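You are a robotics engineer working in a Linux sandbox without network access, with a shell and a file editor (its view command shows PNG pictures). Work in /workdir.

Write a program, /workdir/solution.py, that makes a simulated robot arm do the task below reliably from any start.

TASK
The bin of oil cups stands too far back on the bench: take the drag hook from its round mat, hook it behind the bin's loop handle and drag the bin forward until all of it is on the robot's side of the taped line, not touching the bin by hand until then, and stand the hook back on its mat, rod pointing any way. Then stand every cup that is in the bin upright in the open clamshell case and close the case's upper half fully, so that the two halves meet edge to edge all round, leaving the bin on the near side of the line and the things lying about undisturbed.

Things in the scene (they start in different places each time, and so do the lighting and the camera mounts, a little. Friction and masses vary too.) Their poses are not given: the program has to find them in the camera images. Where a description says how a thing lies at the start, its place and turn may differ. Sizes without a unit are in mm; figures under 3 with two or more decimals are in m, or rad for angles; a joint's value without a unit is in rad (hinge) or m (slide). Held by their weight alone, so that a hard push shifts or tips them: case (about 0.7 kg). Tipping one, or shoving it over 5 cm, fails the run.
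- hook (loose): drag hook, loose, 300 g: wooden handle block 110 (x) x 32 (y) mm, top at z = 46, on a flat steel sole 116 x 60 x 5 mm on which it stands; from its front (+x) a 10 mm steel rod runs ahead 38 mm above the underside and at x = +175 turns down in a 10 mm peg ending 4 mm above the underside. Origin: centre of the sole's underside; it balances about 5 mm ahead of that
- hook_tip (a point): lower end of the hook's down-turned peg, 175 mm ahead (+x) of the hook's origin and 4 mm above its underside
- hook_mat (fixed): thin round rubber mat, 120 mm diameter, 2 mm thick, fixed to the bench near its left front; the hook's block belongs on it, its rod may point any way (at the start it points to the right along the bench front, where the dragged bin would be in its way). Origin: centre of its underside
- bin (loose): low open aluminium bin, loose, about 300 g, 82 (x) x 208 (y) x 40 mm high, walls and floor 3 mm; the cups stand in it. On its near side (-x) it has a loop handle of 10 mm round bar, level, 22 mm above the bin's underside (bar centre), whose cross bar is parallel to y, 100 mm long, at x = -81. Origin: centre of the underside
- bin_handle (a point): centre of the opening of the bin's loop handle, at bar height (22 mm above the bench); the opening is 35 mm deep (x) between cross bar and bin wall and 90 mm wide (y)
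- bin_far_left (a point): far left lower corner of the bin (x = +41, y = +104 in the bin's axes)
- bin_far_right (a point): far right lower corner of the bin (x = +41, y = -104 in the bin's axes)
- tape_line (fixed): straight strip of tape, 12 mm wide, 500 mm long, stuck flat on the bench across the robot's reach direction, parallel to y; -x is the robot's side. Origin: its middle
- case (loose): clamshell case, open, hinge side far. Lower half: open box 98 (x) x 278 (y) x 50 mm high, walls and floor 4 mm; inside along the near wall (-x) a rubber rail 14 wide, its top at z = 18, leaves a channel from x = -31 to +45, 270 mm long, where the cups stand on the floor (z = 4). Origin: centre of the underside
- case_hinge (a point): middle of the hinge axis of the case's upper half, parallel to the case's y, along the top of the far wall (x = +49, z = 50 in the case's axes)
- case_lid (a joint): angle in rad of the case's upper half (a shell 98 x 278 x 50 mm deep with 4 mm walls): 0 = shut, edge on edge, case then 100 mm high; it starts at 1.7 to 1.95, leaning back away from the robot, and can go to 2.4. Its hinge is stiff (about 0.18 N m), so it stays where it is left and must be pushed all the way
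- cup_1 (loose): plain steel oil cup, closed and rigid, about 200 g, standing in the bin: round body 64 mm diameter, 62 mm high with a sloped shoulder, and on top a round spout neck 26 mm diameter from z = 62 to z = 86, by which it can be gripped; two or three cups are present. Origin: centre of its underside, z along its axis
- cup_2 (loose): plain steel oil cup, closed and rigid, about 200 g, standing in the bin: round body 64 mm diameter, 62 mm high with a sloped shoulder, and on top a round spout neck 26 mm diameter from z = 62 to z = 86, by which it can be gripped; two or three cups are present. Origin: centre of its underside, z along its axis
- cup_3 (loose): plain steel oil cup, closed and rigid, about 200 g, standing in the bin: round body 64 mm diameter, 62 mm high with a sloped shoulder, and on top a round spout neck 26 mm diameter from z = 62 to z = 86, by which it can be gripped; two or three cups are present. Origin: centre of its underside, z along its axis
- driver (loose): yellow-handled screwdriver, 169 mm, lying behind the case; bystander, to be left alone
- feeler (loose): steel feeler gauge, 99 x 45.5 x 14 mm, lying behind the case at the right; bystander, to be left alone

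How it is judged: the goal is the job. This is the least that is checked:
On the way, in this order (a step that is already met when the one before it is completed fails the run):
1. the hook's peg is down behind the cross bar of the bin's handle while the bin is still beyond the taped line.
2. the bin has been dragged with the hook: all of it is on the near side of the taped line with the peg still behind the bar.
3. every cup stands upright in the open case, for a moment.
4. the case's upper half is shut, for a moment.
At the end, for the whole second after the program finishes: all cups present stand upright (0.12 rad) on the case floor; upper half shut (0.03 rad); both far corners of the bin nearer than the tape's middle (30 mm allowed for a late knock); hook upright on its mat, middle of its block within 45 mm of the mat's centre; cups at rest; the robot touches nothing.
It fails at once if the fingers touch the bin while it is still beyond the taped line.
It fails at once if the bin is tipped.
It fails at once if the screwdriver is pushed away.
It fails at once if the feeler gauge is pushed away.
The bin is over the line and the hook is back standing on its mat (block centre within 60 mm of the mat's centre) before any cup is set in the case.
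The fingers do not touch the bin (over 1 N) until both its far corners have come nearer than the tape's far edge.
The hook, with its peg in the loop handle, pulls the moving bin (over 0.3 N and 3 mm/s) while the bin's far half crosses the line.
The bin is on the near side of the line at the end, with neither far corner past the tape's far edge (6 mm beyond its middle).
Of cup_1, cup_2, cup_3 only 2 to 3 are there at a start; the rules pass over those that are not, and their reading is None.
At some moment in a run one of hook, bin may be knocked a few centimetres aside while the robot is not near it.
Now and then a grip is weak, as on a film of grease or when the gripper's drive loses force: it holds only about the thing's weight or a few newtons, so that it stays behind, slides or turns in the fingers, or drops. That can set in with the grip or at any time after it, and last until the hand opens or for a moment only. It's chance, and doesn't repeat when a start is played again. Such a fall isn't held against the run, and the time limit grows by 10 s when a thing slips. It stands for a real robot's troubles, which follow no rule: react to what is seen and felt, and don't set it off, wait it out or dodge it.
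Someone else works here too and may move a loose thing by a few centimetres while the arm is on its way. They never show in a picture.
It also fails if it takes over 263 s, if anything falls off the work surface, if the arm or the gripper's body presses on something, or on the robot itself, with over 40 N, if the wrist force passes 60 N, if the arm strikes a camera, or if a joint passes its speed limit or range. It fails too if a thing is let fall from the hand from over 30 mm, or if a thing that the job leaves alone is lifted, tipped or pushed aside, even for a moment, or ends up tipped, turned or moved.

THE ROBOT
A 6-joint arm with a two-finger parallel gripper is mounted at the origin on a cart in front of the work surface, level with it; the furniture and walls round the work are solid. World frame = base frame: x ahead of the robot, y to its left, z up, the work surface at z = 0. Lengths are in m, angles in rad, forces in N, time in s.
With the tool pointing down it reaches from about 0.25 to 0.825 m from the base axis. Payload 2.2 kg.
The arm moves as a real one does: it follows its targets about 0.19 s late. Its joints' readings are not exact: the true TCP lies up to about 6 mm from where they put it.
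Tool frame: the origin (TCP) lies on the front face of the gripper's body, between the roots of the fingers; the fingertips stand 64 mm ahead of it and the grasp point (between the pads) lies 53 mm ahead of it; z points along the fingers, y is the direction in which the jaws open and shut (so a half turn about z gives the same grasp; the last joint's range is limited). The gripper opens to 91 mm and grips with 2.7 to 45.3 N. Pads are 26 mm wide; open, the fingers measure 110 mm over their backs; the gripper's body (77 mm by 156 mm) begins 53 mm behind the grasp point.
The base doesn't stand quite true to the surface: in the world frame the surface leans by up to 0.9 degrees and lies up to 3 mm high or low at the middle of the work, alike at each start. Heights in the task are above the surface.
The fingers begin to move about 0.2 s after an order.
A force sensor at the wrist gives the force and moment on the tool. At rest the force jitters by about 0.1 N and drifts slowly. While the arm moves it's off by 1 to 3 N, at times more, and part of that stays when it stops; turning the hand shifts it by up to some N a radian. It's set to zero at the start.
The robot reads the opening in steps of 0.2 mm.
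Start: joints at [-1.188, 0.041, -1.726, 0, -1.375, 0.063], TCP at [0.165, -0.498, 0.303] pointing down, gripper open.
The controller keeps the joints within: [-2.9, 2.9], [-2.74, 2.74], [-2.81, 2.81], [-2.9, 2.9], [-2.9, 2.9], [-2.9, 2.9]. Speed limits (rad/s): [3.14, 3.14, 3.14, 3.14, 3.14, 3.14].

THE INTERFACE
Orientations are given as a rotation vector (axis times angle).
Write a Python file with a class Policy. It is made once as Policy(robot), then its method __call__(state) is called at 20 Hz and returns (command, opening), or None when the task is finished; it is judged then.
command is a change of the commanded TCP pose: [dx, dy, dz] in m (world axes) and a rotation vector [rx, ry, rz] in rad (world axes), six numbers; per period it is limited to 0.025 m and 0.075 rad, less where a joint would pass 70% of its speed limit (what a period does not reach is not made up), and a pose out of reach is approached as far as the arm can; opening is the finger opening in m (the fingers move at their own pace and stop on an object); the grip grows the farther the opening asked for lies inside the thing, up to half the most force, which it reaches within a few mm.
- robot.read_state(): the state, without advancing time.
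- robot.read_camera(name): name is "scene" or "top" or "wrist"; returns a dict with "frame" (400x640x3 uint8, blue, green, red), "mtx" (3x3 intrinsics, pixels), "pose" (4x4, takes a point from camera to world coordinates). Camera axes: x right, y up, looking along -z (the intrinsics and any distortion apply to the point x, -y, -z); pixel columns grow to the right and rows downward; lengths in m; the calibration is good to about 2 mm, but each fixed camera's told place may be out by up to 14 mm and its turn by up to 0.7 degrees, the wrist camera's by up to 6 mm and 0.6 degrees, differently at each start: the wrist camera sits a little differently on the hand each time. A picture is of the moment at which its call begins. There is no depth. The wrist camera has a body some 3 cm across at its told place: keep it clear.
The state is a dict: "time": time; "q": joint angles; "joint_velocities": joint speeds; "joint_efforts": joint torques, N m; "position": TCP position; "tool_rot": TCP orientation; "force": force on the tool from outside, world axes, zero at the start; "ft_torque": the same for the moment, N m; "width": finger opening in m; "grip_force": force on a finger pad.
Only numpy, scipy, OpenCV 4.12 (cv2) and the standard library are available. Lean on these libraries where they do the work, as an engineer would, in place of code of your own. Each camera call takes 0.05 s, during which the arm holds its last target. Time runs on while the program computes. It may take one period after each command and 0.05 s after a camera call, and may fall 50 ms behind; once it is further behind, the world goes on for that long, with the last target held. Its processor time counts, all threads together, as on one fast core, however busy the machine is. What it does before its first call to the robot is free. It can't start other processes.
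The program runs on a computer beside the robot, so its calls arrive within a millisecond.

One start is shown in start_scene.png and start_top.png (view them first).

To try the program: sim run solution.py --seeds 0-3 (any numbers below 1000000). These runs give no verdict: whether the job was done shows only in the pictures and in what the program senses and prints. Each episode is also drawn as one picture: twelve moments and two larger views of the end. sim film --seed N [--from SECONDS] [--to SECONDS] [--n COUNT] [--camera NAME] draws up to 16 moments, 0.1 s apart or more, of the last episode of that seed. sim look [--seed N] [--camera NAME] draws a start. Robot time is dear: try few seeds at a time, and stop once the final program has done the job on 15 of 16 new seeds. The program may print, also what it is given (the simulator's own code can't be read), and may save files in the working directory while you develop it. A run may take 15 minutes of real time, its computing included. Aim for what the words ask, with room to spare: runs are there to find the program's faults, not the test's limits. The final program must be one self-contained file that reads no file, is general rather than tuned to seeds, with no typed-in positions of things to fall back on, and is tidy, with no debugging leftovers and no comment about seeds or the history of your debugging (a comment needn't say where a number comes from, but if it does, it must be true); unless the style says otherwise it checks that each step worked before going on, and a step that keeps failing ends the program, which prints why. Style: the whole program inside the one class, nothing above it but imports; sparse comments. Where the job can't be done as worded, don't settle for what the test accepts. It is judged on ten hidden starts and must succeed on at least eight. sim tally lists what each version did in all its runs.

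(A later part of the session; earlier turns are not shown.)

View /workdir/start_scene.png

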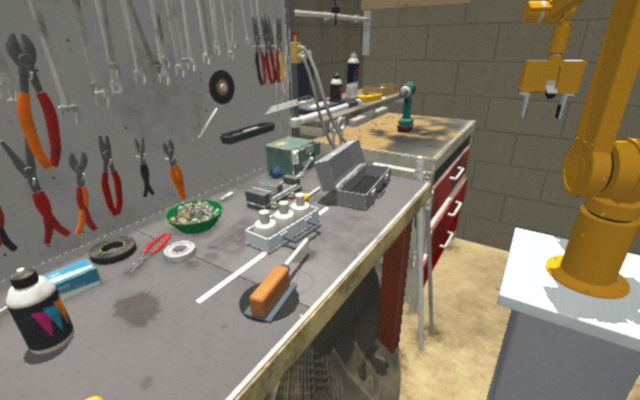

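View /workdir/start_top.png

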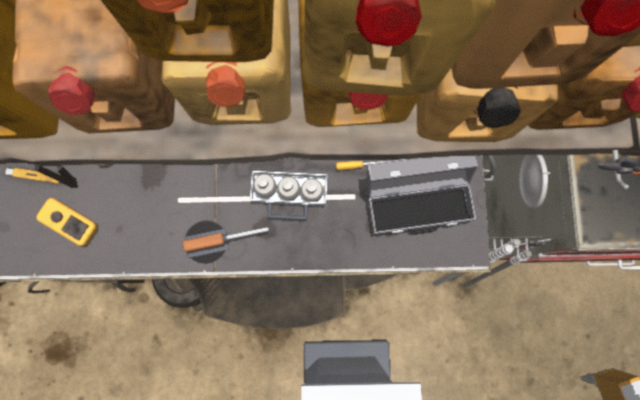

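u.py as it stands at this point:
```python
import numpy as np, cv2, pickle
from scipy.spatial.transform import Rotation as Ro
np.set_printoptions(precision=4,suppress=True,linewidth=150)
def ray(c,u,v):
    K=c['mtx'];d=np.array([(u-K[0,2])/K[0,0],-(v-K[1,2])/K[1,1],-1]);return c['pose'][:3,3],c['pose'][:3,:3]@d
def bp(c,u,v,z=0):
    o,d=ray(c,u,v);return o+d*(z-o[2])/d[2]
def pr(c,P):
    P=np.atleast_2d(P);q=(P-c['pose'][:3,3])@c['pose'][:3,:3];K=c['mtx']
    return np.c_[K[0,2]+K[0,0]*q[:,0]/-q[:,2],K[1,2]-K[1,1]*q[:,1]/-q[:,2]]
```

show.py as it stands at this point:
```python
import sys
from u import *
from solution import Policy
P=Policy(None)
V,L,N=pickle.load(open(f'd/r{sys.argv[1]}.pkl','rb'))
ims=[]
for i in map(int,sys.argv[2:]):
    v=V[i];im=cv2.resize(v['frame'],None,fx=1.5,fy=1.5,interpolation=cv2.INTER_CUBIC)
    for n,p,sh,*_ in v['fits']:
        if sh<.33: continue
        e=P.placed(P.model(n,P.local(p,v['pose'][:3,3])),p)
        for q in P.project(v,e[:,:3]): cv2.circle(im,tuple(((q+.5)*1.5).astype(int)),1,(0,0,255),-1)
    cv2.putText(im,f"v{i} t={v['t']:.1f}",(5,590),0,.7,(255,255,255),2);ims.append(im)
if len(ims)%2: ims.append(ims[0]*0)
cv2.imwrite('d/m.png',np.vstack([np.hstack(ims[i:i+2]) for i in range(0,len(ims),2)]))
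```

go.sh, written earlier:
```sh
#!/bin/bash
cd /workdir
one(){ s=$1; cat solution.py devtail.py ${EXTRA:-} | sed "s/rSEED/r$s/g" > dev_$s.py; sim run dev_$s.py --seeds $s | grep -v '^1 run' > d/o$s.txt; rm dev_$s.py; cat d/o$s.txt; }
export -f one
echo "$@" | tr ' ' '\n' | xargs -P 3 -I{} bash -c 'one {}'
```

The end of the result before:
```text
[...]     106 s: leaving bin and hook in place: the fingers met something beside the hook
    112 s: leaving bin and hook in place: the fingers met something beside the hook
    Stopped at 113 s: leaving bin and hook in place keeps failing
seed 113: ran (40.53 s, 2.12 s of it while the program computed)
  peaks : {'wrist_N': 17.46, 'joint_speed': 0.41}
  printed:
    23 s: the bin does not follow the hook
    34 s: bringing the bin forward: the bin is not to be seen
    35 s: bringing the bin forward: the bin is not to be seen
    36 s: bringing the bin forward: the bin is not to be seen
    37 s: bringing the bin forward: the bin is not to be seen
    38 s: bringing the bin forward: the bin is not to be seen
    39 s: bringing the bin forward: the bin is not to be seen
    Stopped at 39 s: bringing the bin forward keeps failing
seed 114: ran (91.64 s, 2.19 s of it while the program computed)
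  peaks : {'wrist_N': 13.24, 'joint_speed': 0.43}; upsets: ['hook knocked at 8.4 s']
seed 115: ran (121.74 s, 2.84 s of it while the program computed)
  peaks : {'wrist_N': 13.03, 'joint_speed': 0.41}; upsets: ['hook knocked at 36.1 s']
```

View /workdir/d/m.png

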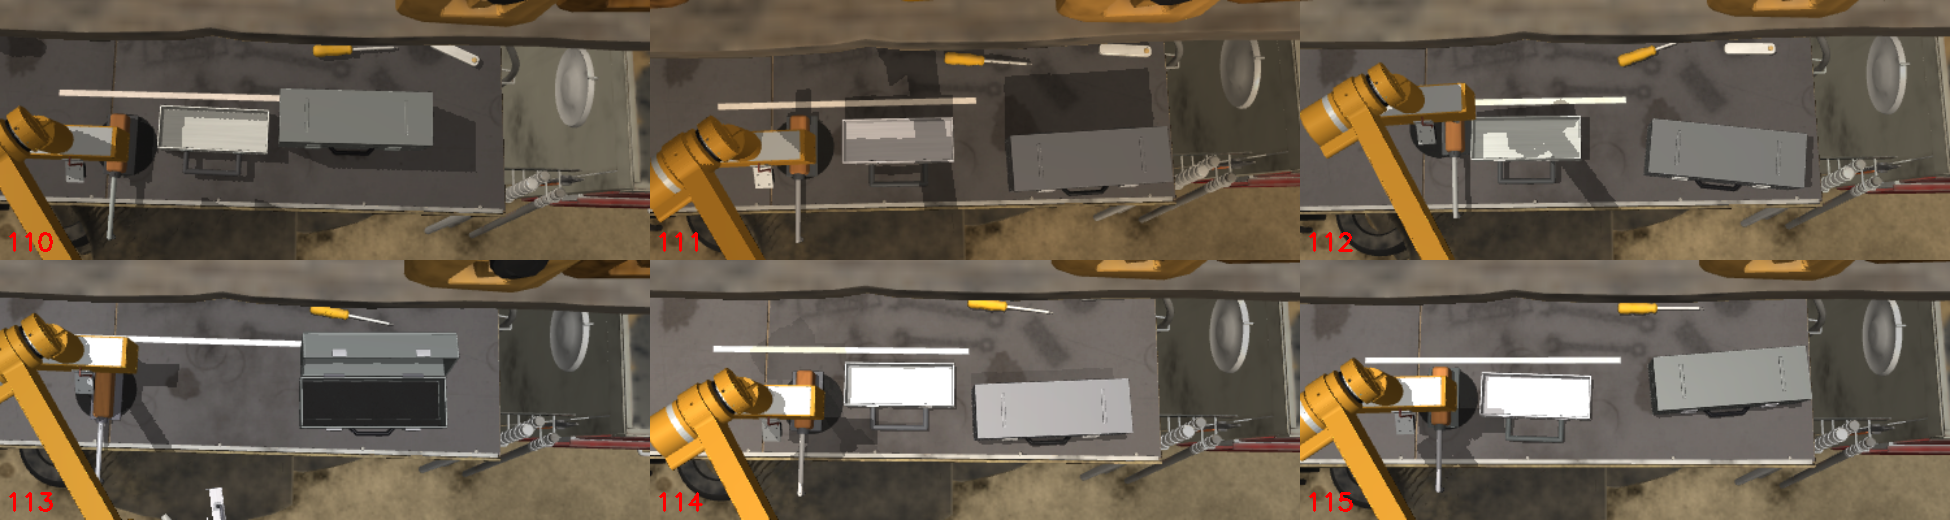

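```bash
cd /workdir; sim film --seed 113 --from 17 --to 32 --n 16 --camera top; sim film --seed 111 --from 14 --to 21 --n 8 --camera scene;  ./go.sh 113 | tail -9
```

```text
picture: /workdir/pics/part_2_113.png
picture: /workdir/pics/part_3_111.png
seed 113: ran (168.5 s, 4.35 s of it while the program computed)
  peaks (forces smoothed over 0.04 s; joint_speed as a share of its limit): {'wrist_N': 18.17, 'joint_speed': 0.43}
  printed:
    20 s: the peg does not go down into the handle
    45 s: the bin does not follow the hook
    112 s: packing a cup: the cup has slipped from the fingers
seed 113 drawn, picture: /workdir/pics/film_74_113.png
```

View /workdir/pics/part_2_113.png

View /workdir/pics/part_3_111.png

```bash
cd /workdir; cat tr.py toptest.py; python3 - <<'E'
from u import *
V,L,N=pickle.load(open('d/r113.pkl','rb'))
for i,v in enumerate(V):
    if v['t']<85: print(i,round(v['t'],1),'W' if v['near'] else 'T',v['st']['position'],[(n,p,round(sh,2)) for n,p,sh,g,a in v['fits'] if n in('bin','hook','mat','tape','case')])
E
```

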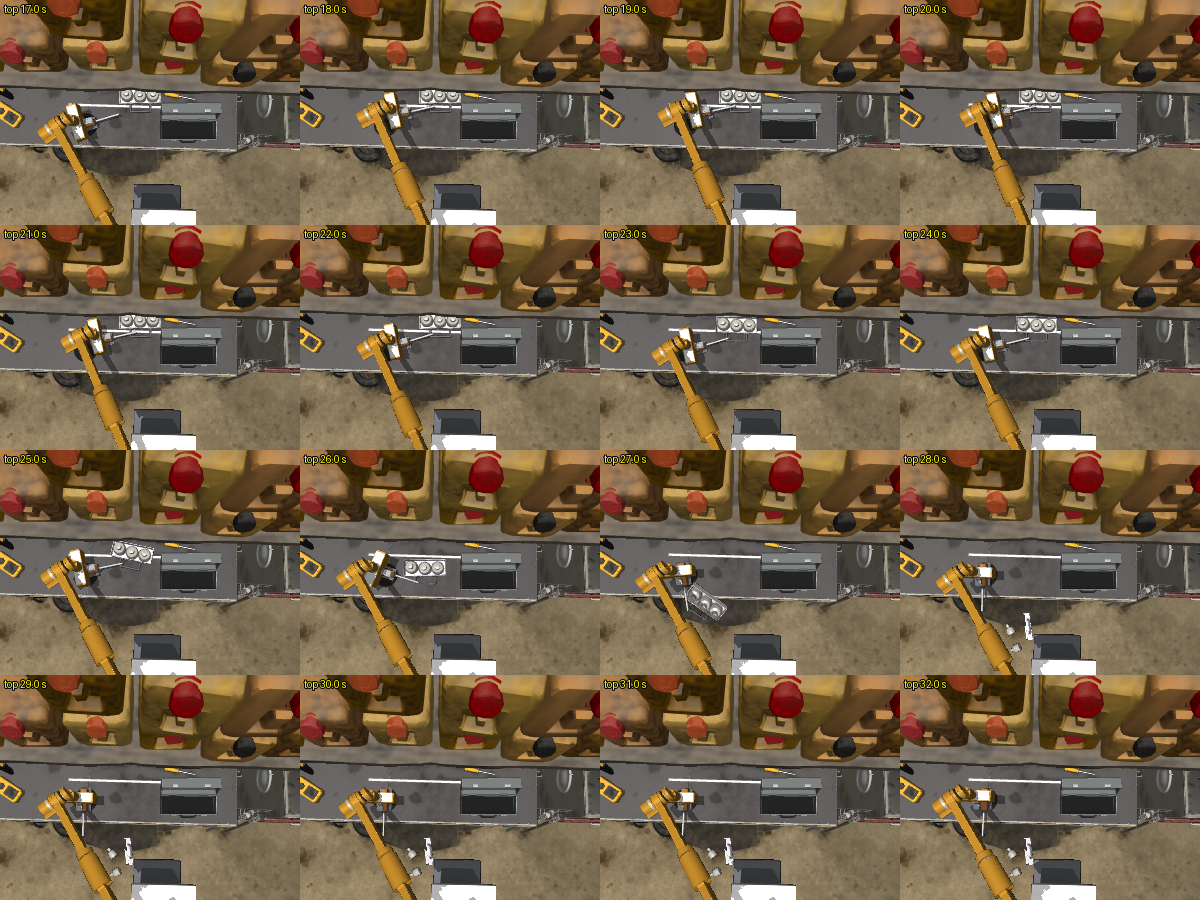

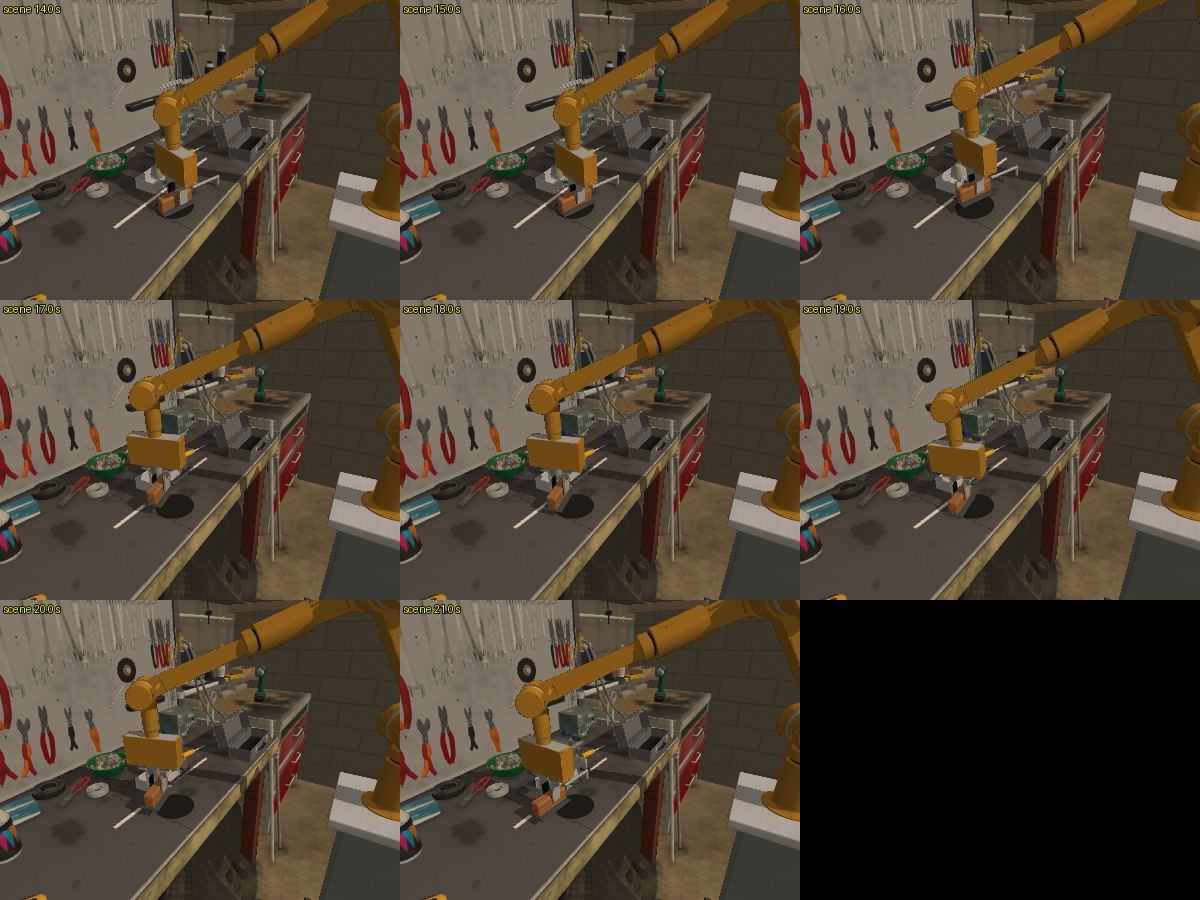

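```text
import sys
from u import *
V,L,N=pickle.load(open(f'd/r{sys.argv[1]}.pkl','rb'));a,b=float(sys.argv[2]),float(sys.argv[3]);k=int(sys.argv[4]) if len(sys.argv)>4 else 2
for l in [l for l in L if a<=l['time']<=b][::k]: print(f"{l['time']:.2f}",(l['position']*1000).round(1),((l['target'][:3]-l['position'])*1000).round(1),l['force'].round(1),l['ft_torque'].round(2),f"w{l['width']*1000:.1f} g{l['grip_force']:.1f}")
from u import *
from solution import Policy
for k in range(20):
    D=pickle.load(open(f'd/p{k}.pkl','rb'))
    class Rb:
        def read_camera(s,n): return D[n]
    P=Policy(Rb());P.state=D['st'];t=P.look('top');f,sp=np.array([.58,0,0,0]),(.27,.65)
    c=P.search(t,'case',f,sp,.35);h=P.search(t,'hook',f,sp,np.pi);m=P.search(t,'mat',h[0],(.08,.08))
    b,g,r=cv2.split(cv2.GaussianBlur(t['frame'].astype(np.float32),(0,0),.6));u,v=P.project(t,h[0][None,:3]+[0,0,.04])[0].astype(int)
    print(k,c[0][[0,1,3]],round(c[1],2),h[0][[0,1,3]],round(h[1],2),m[0][:2],round(m[1],2),((r-g)/(r+g+20))[v,u].round(3))
0 0.1 W [ 0.165  -0.4981  0.3019] []
1 0.3 T [ 0.1649 -0.4981  0.3019] [('case', array([ 0.5579, -0.1047,  0.    ,  0.0221]), np.float64(0.87)), ('hook', array([ 0.5514,  0.4042,  0.0041, -1.244 ]), np.float64(0.9)), ('mat', array([ 0.573 ,  0.4131,  0.    , -1.244 ]), np.float64(0.76))]
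2 4.2 W [ 0.5321 -0.1059  0.2708] [('case', array([ 0.548 , -0.1108, -0.0022,  0.0387]), np.float64(0.94))]
3 6.1 W [0.6731 0.2003 0.291 ] [('bin', array([0.7166, 0.1394, 0.0013, 0.0692]), np.float64(0.94))]
4 7.6 W [0.6351 0.3126 0.2908] [('mat', array([ 0.558 ,  0.4088,  0.0021, -1.244 ]), np.float64(0.87)), ('tape', array([0.6611, 0.2565, 0.0013, 0.0105]), np.float64(0.96))]
5 8.3 W [0.6275 0.3134 0.291 ] [('bin', array([0.7166, 0.1394, 0.0016, 0.0692]), np.float64(0.91))]
6 8.3 T [0.6275 0.3134 0.291 ] []
7 11.1 W [0.5612 0.3755 0.274 ] [('hook', array([ 0.5548,  0.4064,  0.0041, -1.2306]), np.float64(0.94))]
8 12.7 W [0.5568 0.4013 0.1348] [('hook', array([ 0.5521,  0.4081,  0.0041, -1.2328]), np.float64(0.98))]
9 15.6 W [0.5538 0.4031 0.094 ] []
10 16.6 W [0.5534 0.403  0.127 ] []
11 16.6 T [0.5534 0.403  0.127 ] []
12 18.2 W [0.6091 0.3294 0.128 ] []
13 18.2 T [0.6091 0.3294 0.128 ] []
14 24.7 W [0.5535 0.4085 0.1281] []
15 30.3 W [0.6269 0.3147 0.2909] [('bin', array([0.7166, 0.1395, 0.0016, 0.0687]), np.float64(0.89))]
16 30.3 T [0.6269 0.3147 0.2909] []
17 31.7 W [0.5295 0.4079 0.2741] [('hook', array([0.5571, 0.4078, 0.0041, 3.1407]), np.float64(0.73))]
18 33.3 W [0.5523 0.4076 0.1347] [('hook', array([0.5588, 0.4082, 0.0041, 3.1416]), np.float64(0.81))]
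19 36.2 W [0.5541 0.408  0.0941] []
20 37.2 W [0.5536 0.4075 0.1268] []
21 37.2 T [0.5536 0.4075 0.1268] []
22 39.9 W [0.6095 0.3292 0.1287] []
23 39.9 T [0.6095 0.3292 0.1287] []
24 42.3 W [0.6096 0.3289 0.0981] []
25 44.5 W [0.564  0.3598 0.0984] []
26 44.5 T [0.564  0.3598 0.0984] []
27 46.0 W [0.5716 0.3609 0.1275] []
28 49.3 W [0.5534 0.4086 0.1281] []
29 54.5 W [0.6095 0.3471 0.291 ] [('bin', array([ 0.6835,  0.1581,  0.0019, -0.0323]), np.float64(0.9))]
30 54.5 T [0.6095 0.3471 0.291 ] []
31 55.8 W [0.5287 0.4078 0.2742] [('hook', array([0.5561, 0.4075, 0.0041, 3.1339]), np.float64(0.76))]
32 57.5 W [0.5514 0.4073 0.1348] [('hook', array([0.5578, 0.4079, 0.0041, 3.1349]), np.float64(0.81))]
33 60.3 W [0.5529 0.4079 0.0941] []
34 61.3 W [0.5524 0.4075 0.127 ] []
35 61.3 T [0.5524 0.4075 0.127 ] []
36 63.9 W [0.5962 0.3575 0.1287] []
37 63.9 T [0.5962 0.3575 0.1287] []
38 66.3 W [0.5963 0.3573 0.0981] []
39 68.3 W [0.5511 0.3708 0.0988] []
40 68.3 T [0.5511 0.3708 0.0988] []
41 71.4 W [0.5252 0.3443 0.0993] []
42 71.4 T [0.5252 0.3443 0.0993] []
43 72.7 W [0.494  0.3451 0.0994] []
44 72.7 T [0.494  0.3451 0.0994] []
45 73.4 W [0.4843 0.3451 0.0994] []
46 73.4 T [0.4843 0.3451 0.0994] []
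47 74.9 W [0.4913 0.3443 0.1274] []
48 78.1 W [0.5524 0.4093 0.128 ] []
49 83.2 W [0.5623 0.3447 0.2904] [('bin', array([ 0.5885,  0.1711,  0.0024, -0.0364]), np.float64(0.92))]
50 83.2 T [0.5623 0.3447 0.2904] []
51 84.4 W [0.527  0.4064 0.2715] [('hook', array([0.5556, 0.4071, 0.0041, 3.1538]), np.float64(0.76))]
```

```bash
cd /workdir; python3 tr.py 113 13 22 3; echo; python3 tr.py 113 39 47.5 3; python3 show.py 113 9 10 12 13 24 25 26 27
```

View /workdir/d/m.png

```text
13.03 [556.  402.1 130.7] [-2.3  1.3 -9.6] [-0.5 -0.4  0.3] [ 0.04  0.   -0.02] w56.0 g0.0
13.18 [554.1 402.7 123.8] [-0.4  0.7 -2.7] [-0.5 -0.6 -0.2] [ 0.04  0.01 -0.03] w56.0 g0.0
13.33 [553.9 403.  122.2] [-0.1  0.4 -2.1] [-0.5 -0.4  0.2] [ 0.03  0.   -0.01] w56.0 g0.0
13.48 [554.1 403.1 122. ] [-0.3  0.3 -4.9] [-0.3 -0.5  0.6] [ 0.04 -0.   -0.02] w56.0 g0.0
13.63 [554.  403.1 119.6] [-0.2  0.3 -5.5] [-0.5 -0.4  0. ] [ 0.03 -0.   -0.03] w56.0 g0.0
13.78 [553.9 403.1 116.5] [-0.1  0.4 -5.4] [-0.3 -0.4  0. ] [ 0.04 -0.   -0.02] w56.0 g0.0
13.93 [553.9 403.  113.6] [-0.1  0.4 -5.4] [-0.3 -0.7  0.1] [ 0.04 -0.01 -0.03] w56.0 g0.0
14.08 [553.9 403.  110.7] [-0.2  0.4 -5.5] [-0.4 -0.3  0.1] [ 0.04 -0.   -0.01] w56.0 g0.0
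14.23 [553.9 403.  107.6] [-0.2  0.4 -5.5] [-0.5 -0.9  0.3] [ 0.04 -0.01 -0.04] w56.0 g0.0
14.38 [553.9 403.1 104.6] [-0.2  0.4 -5.5] [-0.6 -0.7  0.2] [ 0.04 -0.   -0.03] w56.0 g0.0
14.53 [553.9 403.1 101.7] [-0.2  0.3 -5.5] [-0.6 -0.7  0.3] [ 0.05 -0.01 -0.03] w56.0 g0.0
14.68 [553.9 403.   98.7] [-0.2  0.4 -5.5] [-0.8 -0.5 -0. ] [ 0.04  0.   -0.02] w56.0 g0.0
14.83 [553.9 403.1  95.7] [-0.2  0.4 -2.6] [-0.3 -0.4 -0.1] [ 0.03 -0.01 -0.02] w56.0 g0.0
14.98 [553.8 403.   94.2] [-0.1  0.4 -1.1] [-0.6 -0.5  0.3] [ 0.05 -0.   -0.02] w56.0 g0.0
15.13 [554.  403.1  94.1] [-0.2  0.4 -1. ] [-0.5 -0.7  0.3] [ 0.03 -0.01 -0.03] w56.0 g0.0
15.28 [553.9 403.1  94.1] [-0.2  0.3 -1. ] [-0.6 -0.5  0.4] [ 0.04 -0.01 -0.02] w49.2 g0.0
15.43 [553.8 403.   94.1] [-0.   0.4 -0.9] [-5.7 -3.4  2.8] [-0.41  0.77 -0.03] w33.0 g1.8
15.58 [553.9 403.1  94. ] [-0.1  0.3 -0.9] [ 0.2 -0.9  1.1] [-0.09 -0.1   0.01] w32.0 g22.6
15.78 [553.8 403.1  94. ] [-0.1  0.3  3.7] [ 0.2 -1.   1.1] [-0.09 -0.11  0.02] w32.0 g22.6
15.93 [553.8 403.1  94. ] [-0.1  0.3 14.2] [ 0.1 -1.   1.3] [-0.09 -0.1   0.01] w32.0 g22.6
16.08 [551.9 401.8  97.1] [ 1.9  1.6 22.3] [-0.3 -0.6 -3.2] [ 0.05  0.03 -0.04] w32.0 g22.6
16.23 [550.6 400.8 108. ] [ 3.1  2.7 18.5] [-1.  -0.8 -3.1] [ 0.03  0.05 -0.03] w32.0 g22.6
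16.38 [552.5 402.3 120.9] [1.2 1.1 6.2] [-0.7 -0.2 -2.8] [ 0.05  0.01 -0.02] w32.0 g22.6
16.53 [553.4 403.  126.3] [0.4 0.4 0.8] [-0.6 -0.6 -3.1] [ 0.05  0.02 -0.02] w32.0 g22.6
16.78 [553.5 403.1 127.4] [ 1.3 -1.1 -0.3] [-0.6 -0.5 -3.2] [ 0.04  0.02 -0.03] w32.0 g22.6
16.93 [553.6 403.2 127.7] [ 6.4 -8.1 -0.5] [-0.6 -0.5 -3.2] [ 0.05  0.02 -0.03] w32.0 g22.6
17.08 [555.8 400.5 127.9] [ 12.4 -16.4  -0.8] [-0.9 -0.5 -3. ] [ 0.08  0.04 -0.03] w32.0 g22.6
17.23 [563.  391.1 128.5] [ 15.1 -20.2  -1.4] [-1.  -0.7 -3.5] [ 0.07  0.02 -0.01] w32.0 g22.6
17.38 [572.9 378.4 129.8] [ 15.6 -21.3  -2.7] [-0.4 -0.9 -3.4] [ 0.05  0.02 -0.02] w32.0 g22.6
17.53 [583.6 364.6 131.3] [ 14.4 -20.2  -4.2] [-0.3 -0.7 -2.8] [ 0.04  0.01 -0.03] w32.0 g22.6
17.68 [593.2 351.1 129.7] [ 12.1 -16.5  -2.6] [-0.7 -0.5 -3. ] [ 0.04  0.01 -0.02] w32.0 g22.6
17.83 [601.4 339.8 128.5] [  7.7 -10.3  -1.4] [-0.4 -0.4 -2.7] [ 0.02 -0.01 -0.02] w32.0 g22.6
17.98 [606.9 332.3 128.1] [ 2.5 -3.2 -0.9] [-0.4 -0.9 -2.9] [ 0.01 -0.02 -0.03] w32.0 g22.6
18.13 [608.9 329.6 128. ] [ 0.5 -0.5 -0.8] [-0.4 -0.7 -2.8] [ 0.04 -0.   -0.02] w32.0 g22.6
18.38 [609.2 329.3 128. ] [ 0.2 -0.2 -0.9] [-0.8 -0.3 -2.8] [ 0.05  0.01 -0.01] w32.0 g22.6
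18.53 [609.3 329.1 127.9] [ 0.1 -0.  -1.8] [-0.5 -0.4 -2.8] [ 0.05  0.01 -0.02] w32.0 g22.6
18.68 [609.4 329.  127.7] [ 0.1  0.1 -4.5] [-0.6 -0.3 -2.7] [ 0.05  0.01 -0.01] w32.0 g22.6
18.83 [609.3 328.6 126.2] [ 0.1  0.5 -5.8] [-0.1 -0.3 -2.7] [ 0.07 -0.06 -0.02] w31.8 g22.6
18.98 [610.  329.  124.1] [-0.6  0.1 -6.7] [-0.4 -0.6 -3. ] [ 0.04 -0.01 -0.02] w31.8 g22.6
19.13 [610.9 329.6 122. ] [-1.5 -0.5 -7.4] [-0.5 -0.7 -2.7] [ 0.04 -0.   -0.03] w31.8 g22.6
19.28 [611.6 330.  119.8] [-2.2 -0.9 -8.1] [-0.4 -0.7 -2.3] [ 0.06 -0.03 -0.03] w31.8 g22.6
19.43 [610.5 329.3 115.3] [-1.1 -0.2 -6.6] [-0.9 -0.3 -3.1] [ 0.04  0.01 -0.03] w31.8 g22.6
19.58 [609.9 329.  111.6] [-0.4  0.1 -5.8] [-0.6 -0.6 -2.7] [ 0.04  0.   -0.02] w31.8 g22.6
19.73 [609.7 328.9 108.5] [-0.3  0.2 -5.5] [-0.5 -0.5 -2.5] [ 0.05  0.   -0.02] w31.8 g22.6
19.88 [609.6 328.8 105.5] [-0.2  0.3 -5.5] [-0.7 -0.5 -3. ] [ 0.04 -0.01 -0.02] w31.8 g22.6
20.03 [609.6 328.8 102.5] [-0.1  0.3 -5.4] [-0.5 -0.5 -2.9] [ 0.05  0.   -0.03] w31.8 g22.6
20.18 [609.5 328.8  99.6] [-0.1  0.3 -2.5] [-0.6 -0.6 -2.9] [ 0.05  0.   -0.02] w31.8 g22.6
20.33 [609.6 328.7  98.8] [-0.   0.   0.3] [-1.5 -0.7  0.5] [0.15 0.27 0.01] w31.8 g22.7
20.48 [609.5 328.7  98.8] [-0.   0.1  5. ] [-1.4 -0.6  0.6] [ 0.15  0.27 -0.  ] w31.8 g22.7
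20.63 [609.5 328.7  98.8] [-0.   0.2 12.7] [-1.3 -0.3  0.1] [ 0.17  0.25 -0.  ] w31.8 g22.7
20.78 [608.1 327.3 103. ] [ 1.3  1.7 16.8] [-0.3 -0.8 -3.5] [ 0.04  0.02 -0.02] w31.8 g22.6
20.93 [606.9 326.5 111.2] [ 2.5  2.6 14.5] [-0.9 -1.  -3. ] [ 0.02  0.05 -0.03] w31.8 g22.7
21.08 [608.6 327.5 121.1] [0.9 2.2 6. ] [-0.3  0.  -2.9] [ 0.06  0.01 -0.02] w31.8 g22.6
21.23 [609.6 328.1 126.4] [-0.2  9.6  0.7] [-0.8 -0.3 -2.9] [ 0.04  0.02 -0.03] w31.8 g22.6
21.38 [610.9 330.8 130. ] [-1.5 21.3 -2.9] [-0.3 -0.8 -2.4] [-0.03  0.02 -0.03] w31.8 g22.7
21.53 [611.2 342.9 131.5] [-1.8 26.6 -4.4] [-0.4 -0.7 -2.6] [ 0.02  0.01 -0.03] w31.8 g22.6
21.68 [610.2 359.4 129.3] [-0.7 26.9 -2.2] [-0.8 -0.7 -3.3] [ 0.04  0.02 -0.03] w31.8 g22.6
21.83 [609.7 376.9 128.4] [-0.3 22.1 -1.2] [-1.  -0.6 -3.2] [ 0.06  0.01 -0.03] w31.8 g22.6
21.98 [609.5 391.8 128. ] [-0.1 12.2 -0.9] [ 0.1 -0.  -2.9] [ 0.08  0.01 -0.03] w31.8 g22.6

39.04 [599.6 344.4 132.7] [ 5.9 -9.7 -5.6] [-0.6 -0.1 -2.6] [ 0.04  0.02 -0.02] w32.0 g22.5
39.19 [603.9 338.6 133.1] [ 4.3 -7.5 -6. ] [-0.6 -0.2 -3. ] [ 0.03  0.   -0.02] w32.0 g22.5
39.34 [607.1 334.  133. ] [ 2.4 -4.7 -5.9] [-0.2 -0.5 -2.8] [ 0.03  0.02 -0.01] w32.0 g22.5
39.49 [609.1 331.1 133. ] [ 0.4 -1.9 -5.9] [-0.5 -0.2 -3. ] [ 0.04 -0.   -0.02] w32.0 g22.5
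39.64 [609.7 329.9 131.8] [-0.2 -0.7 -4.6] [-0.6 -0.4 -2.9] [ 0.05 -0.   -0.01] w32.0 g22.5
39.79 [609.6 329.3 129.5] [-0.1 -0.1 -2.4] [-0.5 -0.4 -2.8] [ 0.05 -0.   -0.02] w32.0 g22.5
40.04 [609.5 329.  128.1] [ 0.   0.2 -0.9] [-0.8 -0.2 -2.8] [ 0.05  0.01 -0.01] w32.0 g22.5
40.19 [609.5 328.9 127.9] [ 0.   0.2 -0.8] [-0.7 -0.4 -2.9] [ 0.05  0.01 -0.02] w32.0 g22.5
40.34 [609.5 328.9 127.9] [ 0.   0.3 -3.6] [-0.6 -0.3 -2.9] [ 0.06  0.   -0.01] w32.0 g22.5
40.49 [609.4 328.8 126.8] [ 0.1  0.4 -5.5] [-0.5 -0.5 -2.8] [ 0.05 -0.01 -0.01] w32.0 g22.5
40.64 [609.5 328.9 124.8] [-0.   0.3 -6.3] [-0.5 -0.3 -2.9] [ 0.05 -0.   -0.02] w32.0 g22.5
40.79 [610.6 329.6 122.6] [-1.1 -0.4 -7.1] [-0.6 -0.3 -3. ] [ 0.05 -0.01 -0.02] w32.0 g22.5
40.94 [611.4 330.  120.4] [-1.9 -0.9 -7.8] [-0.6 -0.1 -2.7] [ 0.04  0.   -0.02] w32.0 g22.5
41.09 [611.1 329.8 117.1] [-1.6 -0.6 -7.3] [-0.6 -0.8 -2.8] [ 0.05  0.   -0.02] w32.0 g22.5
41.24 [610.1 329.3 112.8] [-0.6 -0.1 -6. ] [-0.9 -0.4 -3. ] [ 0.05  0.01 -0.02] w32.0 g22.5
41.39 [609.8 329.  109.5] [-0.3  0.1 -5.6] [-0.7 -0.7 -2.8] [ 0.05  0.01 -0.03] w32.0 g22.5
41.54 [609.7 329.  106.5] [-0.2  0.2 -5.4] [-0.3 -0.5 -2.9] [ 0.05 -0.01 -0.02] w32.0 g22.5
41.69 [609.6 328.9 103.5] [-0.1  0.2 -5.4] [-0.2 -0.3 -2.6] [ 0.05  0.   -0.02] w32.0 g22.5
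41.84 [609.6 328.9 100.6] [-0.1  0.3 -3.4] [-0.6 -0.4 -2.7] [ 0.05 -0.   -0.03] w32.0 g22.5
41.99 [609.5 328.9  98.4] [ 0.   0.3 -1.3] [-0.5 -0.6 -3.2] [ 0.05  0.   -0.03] w32.0 g22.5
42.14 [609.6 328.9  98.1] [-0.1  0.3 -1. ] [-0.5 -0.5 -2.8] [ 0.05  0.   -0.03] w32.0 g22.5
42.29 [609.6 328.9  98.1] [-0.4  0.2 -0.9] [-0.4 -0.7 -2.9] [ 0.05 -0.   -0.03] w32.0 g22.5
42.49 [609.6 329.   98. ] [-4.3 -0.  -0.9] [-0.1 -0.4 -2.6] [ 0.07 -0.05 -0.02] w32.0 g22.5
42.64 [607.2 327.5  94.8] [-7.1  1.2  2.4] [-0.3 -0.9 -3.2] [ 0.06 -0.01 -0.02] w32.0 g22.5
42.79 [603.4 325.7  94.8] [-5.9  2.8  2.4] [-0.2 -0.3 -3. ] [ 0.02  0.02 -0.02] w32.0 g22.5
42.94 [599.5 326.5  96.5] [-3.   3.1  0.6] [-0.6 -0.4 -2.9] [ 0.04  0.02 -0.02] w32.0 g22.5
43.09 [598.  327.9  97.7] [-4.4  4.3 -0.6] [ 1.6 -1.7 -3.1] [-0.14 -0.38  0.26] w32.0 g22.5
43.24 [596.2 329.9  98.2] [-6.7  6.1 -1. ] [ 3.1 -2.5 -3.1] [-0.32 -0.7   0.49] w32.0 g22.6
43.39 [593.2 332.8  98.4] [-8.7  7.9 -1.3] [ 5.  -3.7 -3.1] [-0.55 -1.12  0.78] w32.2 g22.8
43.54 [588.8 337.   98.5] [-9.6  8.8 -1.4] [ 4.5 -3.6 -3. ] [-0.49 -0.99  0.69] w32.2 g22.8
43.69 [583.6 341.7  98.4] [-9.7  9.  -1.3] [ 4.3 -3.5 -3.2] [-0.53 -0.97  0.68] w32.2 g22.8
43.84 [578.2 346.6  98.4] [-9.2  8.5 -1.3] [ 4.9 -3.7 -3.1] [-0.56 -0.98  0.67] w32.2 g22.8
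43.99 [573.2 351.3  98.4] [-7.9  7.3 -1.3] [ 4.7 -3.6 -2.9] [-0.56 -0.97  0.66] w32.2 g22.8
44.14 [568.9 355.3  98.4] [-5.9  5.5 -1.3] [ 4.7 -3.6 -3.1] [-0.58 -0.95  0.66] w32.2 g22.8
44.29 [565.7 358.2  98.4] [-3.2  3.  -1.3] [ 4.3 -3.7 -2.9] [-0.59 -0.96  0.65] w32.2 g22.8
44.44 [564.2 359.6  98.4] [-1.7  1.6 -1.3] [ 4.4 -3.7 -2.9] [-0.6  -0.96  0.66] w32.2 g22.8
44.69 [563.9 359.9  98.4] [ 0.4  1.3 -1.3] [ 4.7 -3.8 -3. ] [-0.61 -0.99  0.66] w32.2 g22.8
44.84 [563.9 359.9  98.4] [ 5.8  1.3 -1.3] [ 4.6 -3.9 -3. ] [-0.61 -0.98  0.66] w32.2 g22.8
44.99 [564.4 360.3  98.1] [ 7.2  0.9 -0.7] [ 2.9 -3.3 -2.6] [-0.51 -0.71  0.47] w32.0 g22.7
45.14 [566.9 362.1  97.9] [ 4.6 -0.9  3.9] [-0.6 -0.2 -3.2] [ 0.06  0.01 -0.02] w32.0 g22.5
45.29 [569.4 362.  100.1] [ 2.1 -0.8  9.2] [-0.1 -0.2 -3.2] [ 0.06 -0.   -0.02] w32.0 g22.5
45.44 [570.1 361.  102.7] [ 1.5  0.2 14.9] [-0.4 -0.5 -3.6] [ 0.05  0.02 -0.02] w32.0 g22.5
45.59 [570.8 360.5 110.8] [ 0.7  0.7 13.6] [ 0.2 -0.5 -3.4] [ 0.04  0.03 -0.02] w32.0 g22.5
45.74 [571.6 360.9 120.5] [-0.1  0.3  6.7] [-0.6 -0.5 -3. ] [ 0.05  0.02 -0.03] w32.0 g22.5
45.89 [571.8 360.9 126.1] [-0.2  0.3  1. ] [-0.9 -0.7 -2.9] [ 0.05  0.02 -0.03] w32.0 g22.5
46.04 [571.6 360.9 127.5] [-0.1  1.3 -0.4] [-0.6 -0.5 -3.1] [ 0.04  0.02 -0.03] w32.0 g22.5
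46.24 [571.7 360.9 128. ] [-0.2 13.1 -0.8] [-0.7 -0.5 -3.4] [ 0.03  0.04 -0.03] w32.0 g22.5
46.39 [573.9 365.7 131.9] [-2.3 25.5 -4.8] [-1.  -1.1 -2.9] [-0.02  0.   -0.02] w32.0 g22.5
46.54 [573.5 380.6 130.9] [-1.9 22.4 -3.8] [-0.3 -0.2 -2.8] [ 0.04  0.02 -0.04] w32.0 g22.5
46.69 [572.2 395.8 128.8] [-0.8  8.3 -1.7] [-0.5 -0.5 -3.4] [ 0.1   0.03 -0.03] w32.0 g22.5
46.84 [571.5 402.5 128. ] [-0.7  1.7 -0.9] [-0.4 -0.7 -2.9] [ 0.08  0.02 -0.04] w32.0 g22.5
46.99 [571.2 403.5 128. ] [-1.3  0.9 -0.9] [-0.4 -0.5 -2.8] [ 0.05  0.01 -0.03] w32.0 g22.5
47.14 [570.8 404.1 128. ] [-2.3  0.8 -0.8] [-0.3 -0.5 -2.4] [ 0.05  0.01 -0.02] w32.0 g22.5
47.29 [570.3 404.8 128. ] [-3.4  0.4 -0.8] [-0.7 -0.9 -2.8] [ 0.04  0.   -0.03] w32.0 g22.5
47.44 [569.6 405.7 128. ] [-4.4 -0.1 -0.8] [-0.5 -0.5 -2.9] [ 0.05 -0.   -0.04] w32.0 g22.5
```

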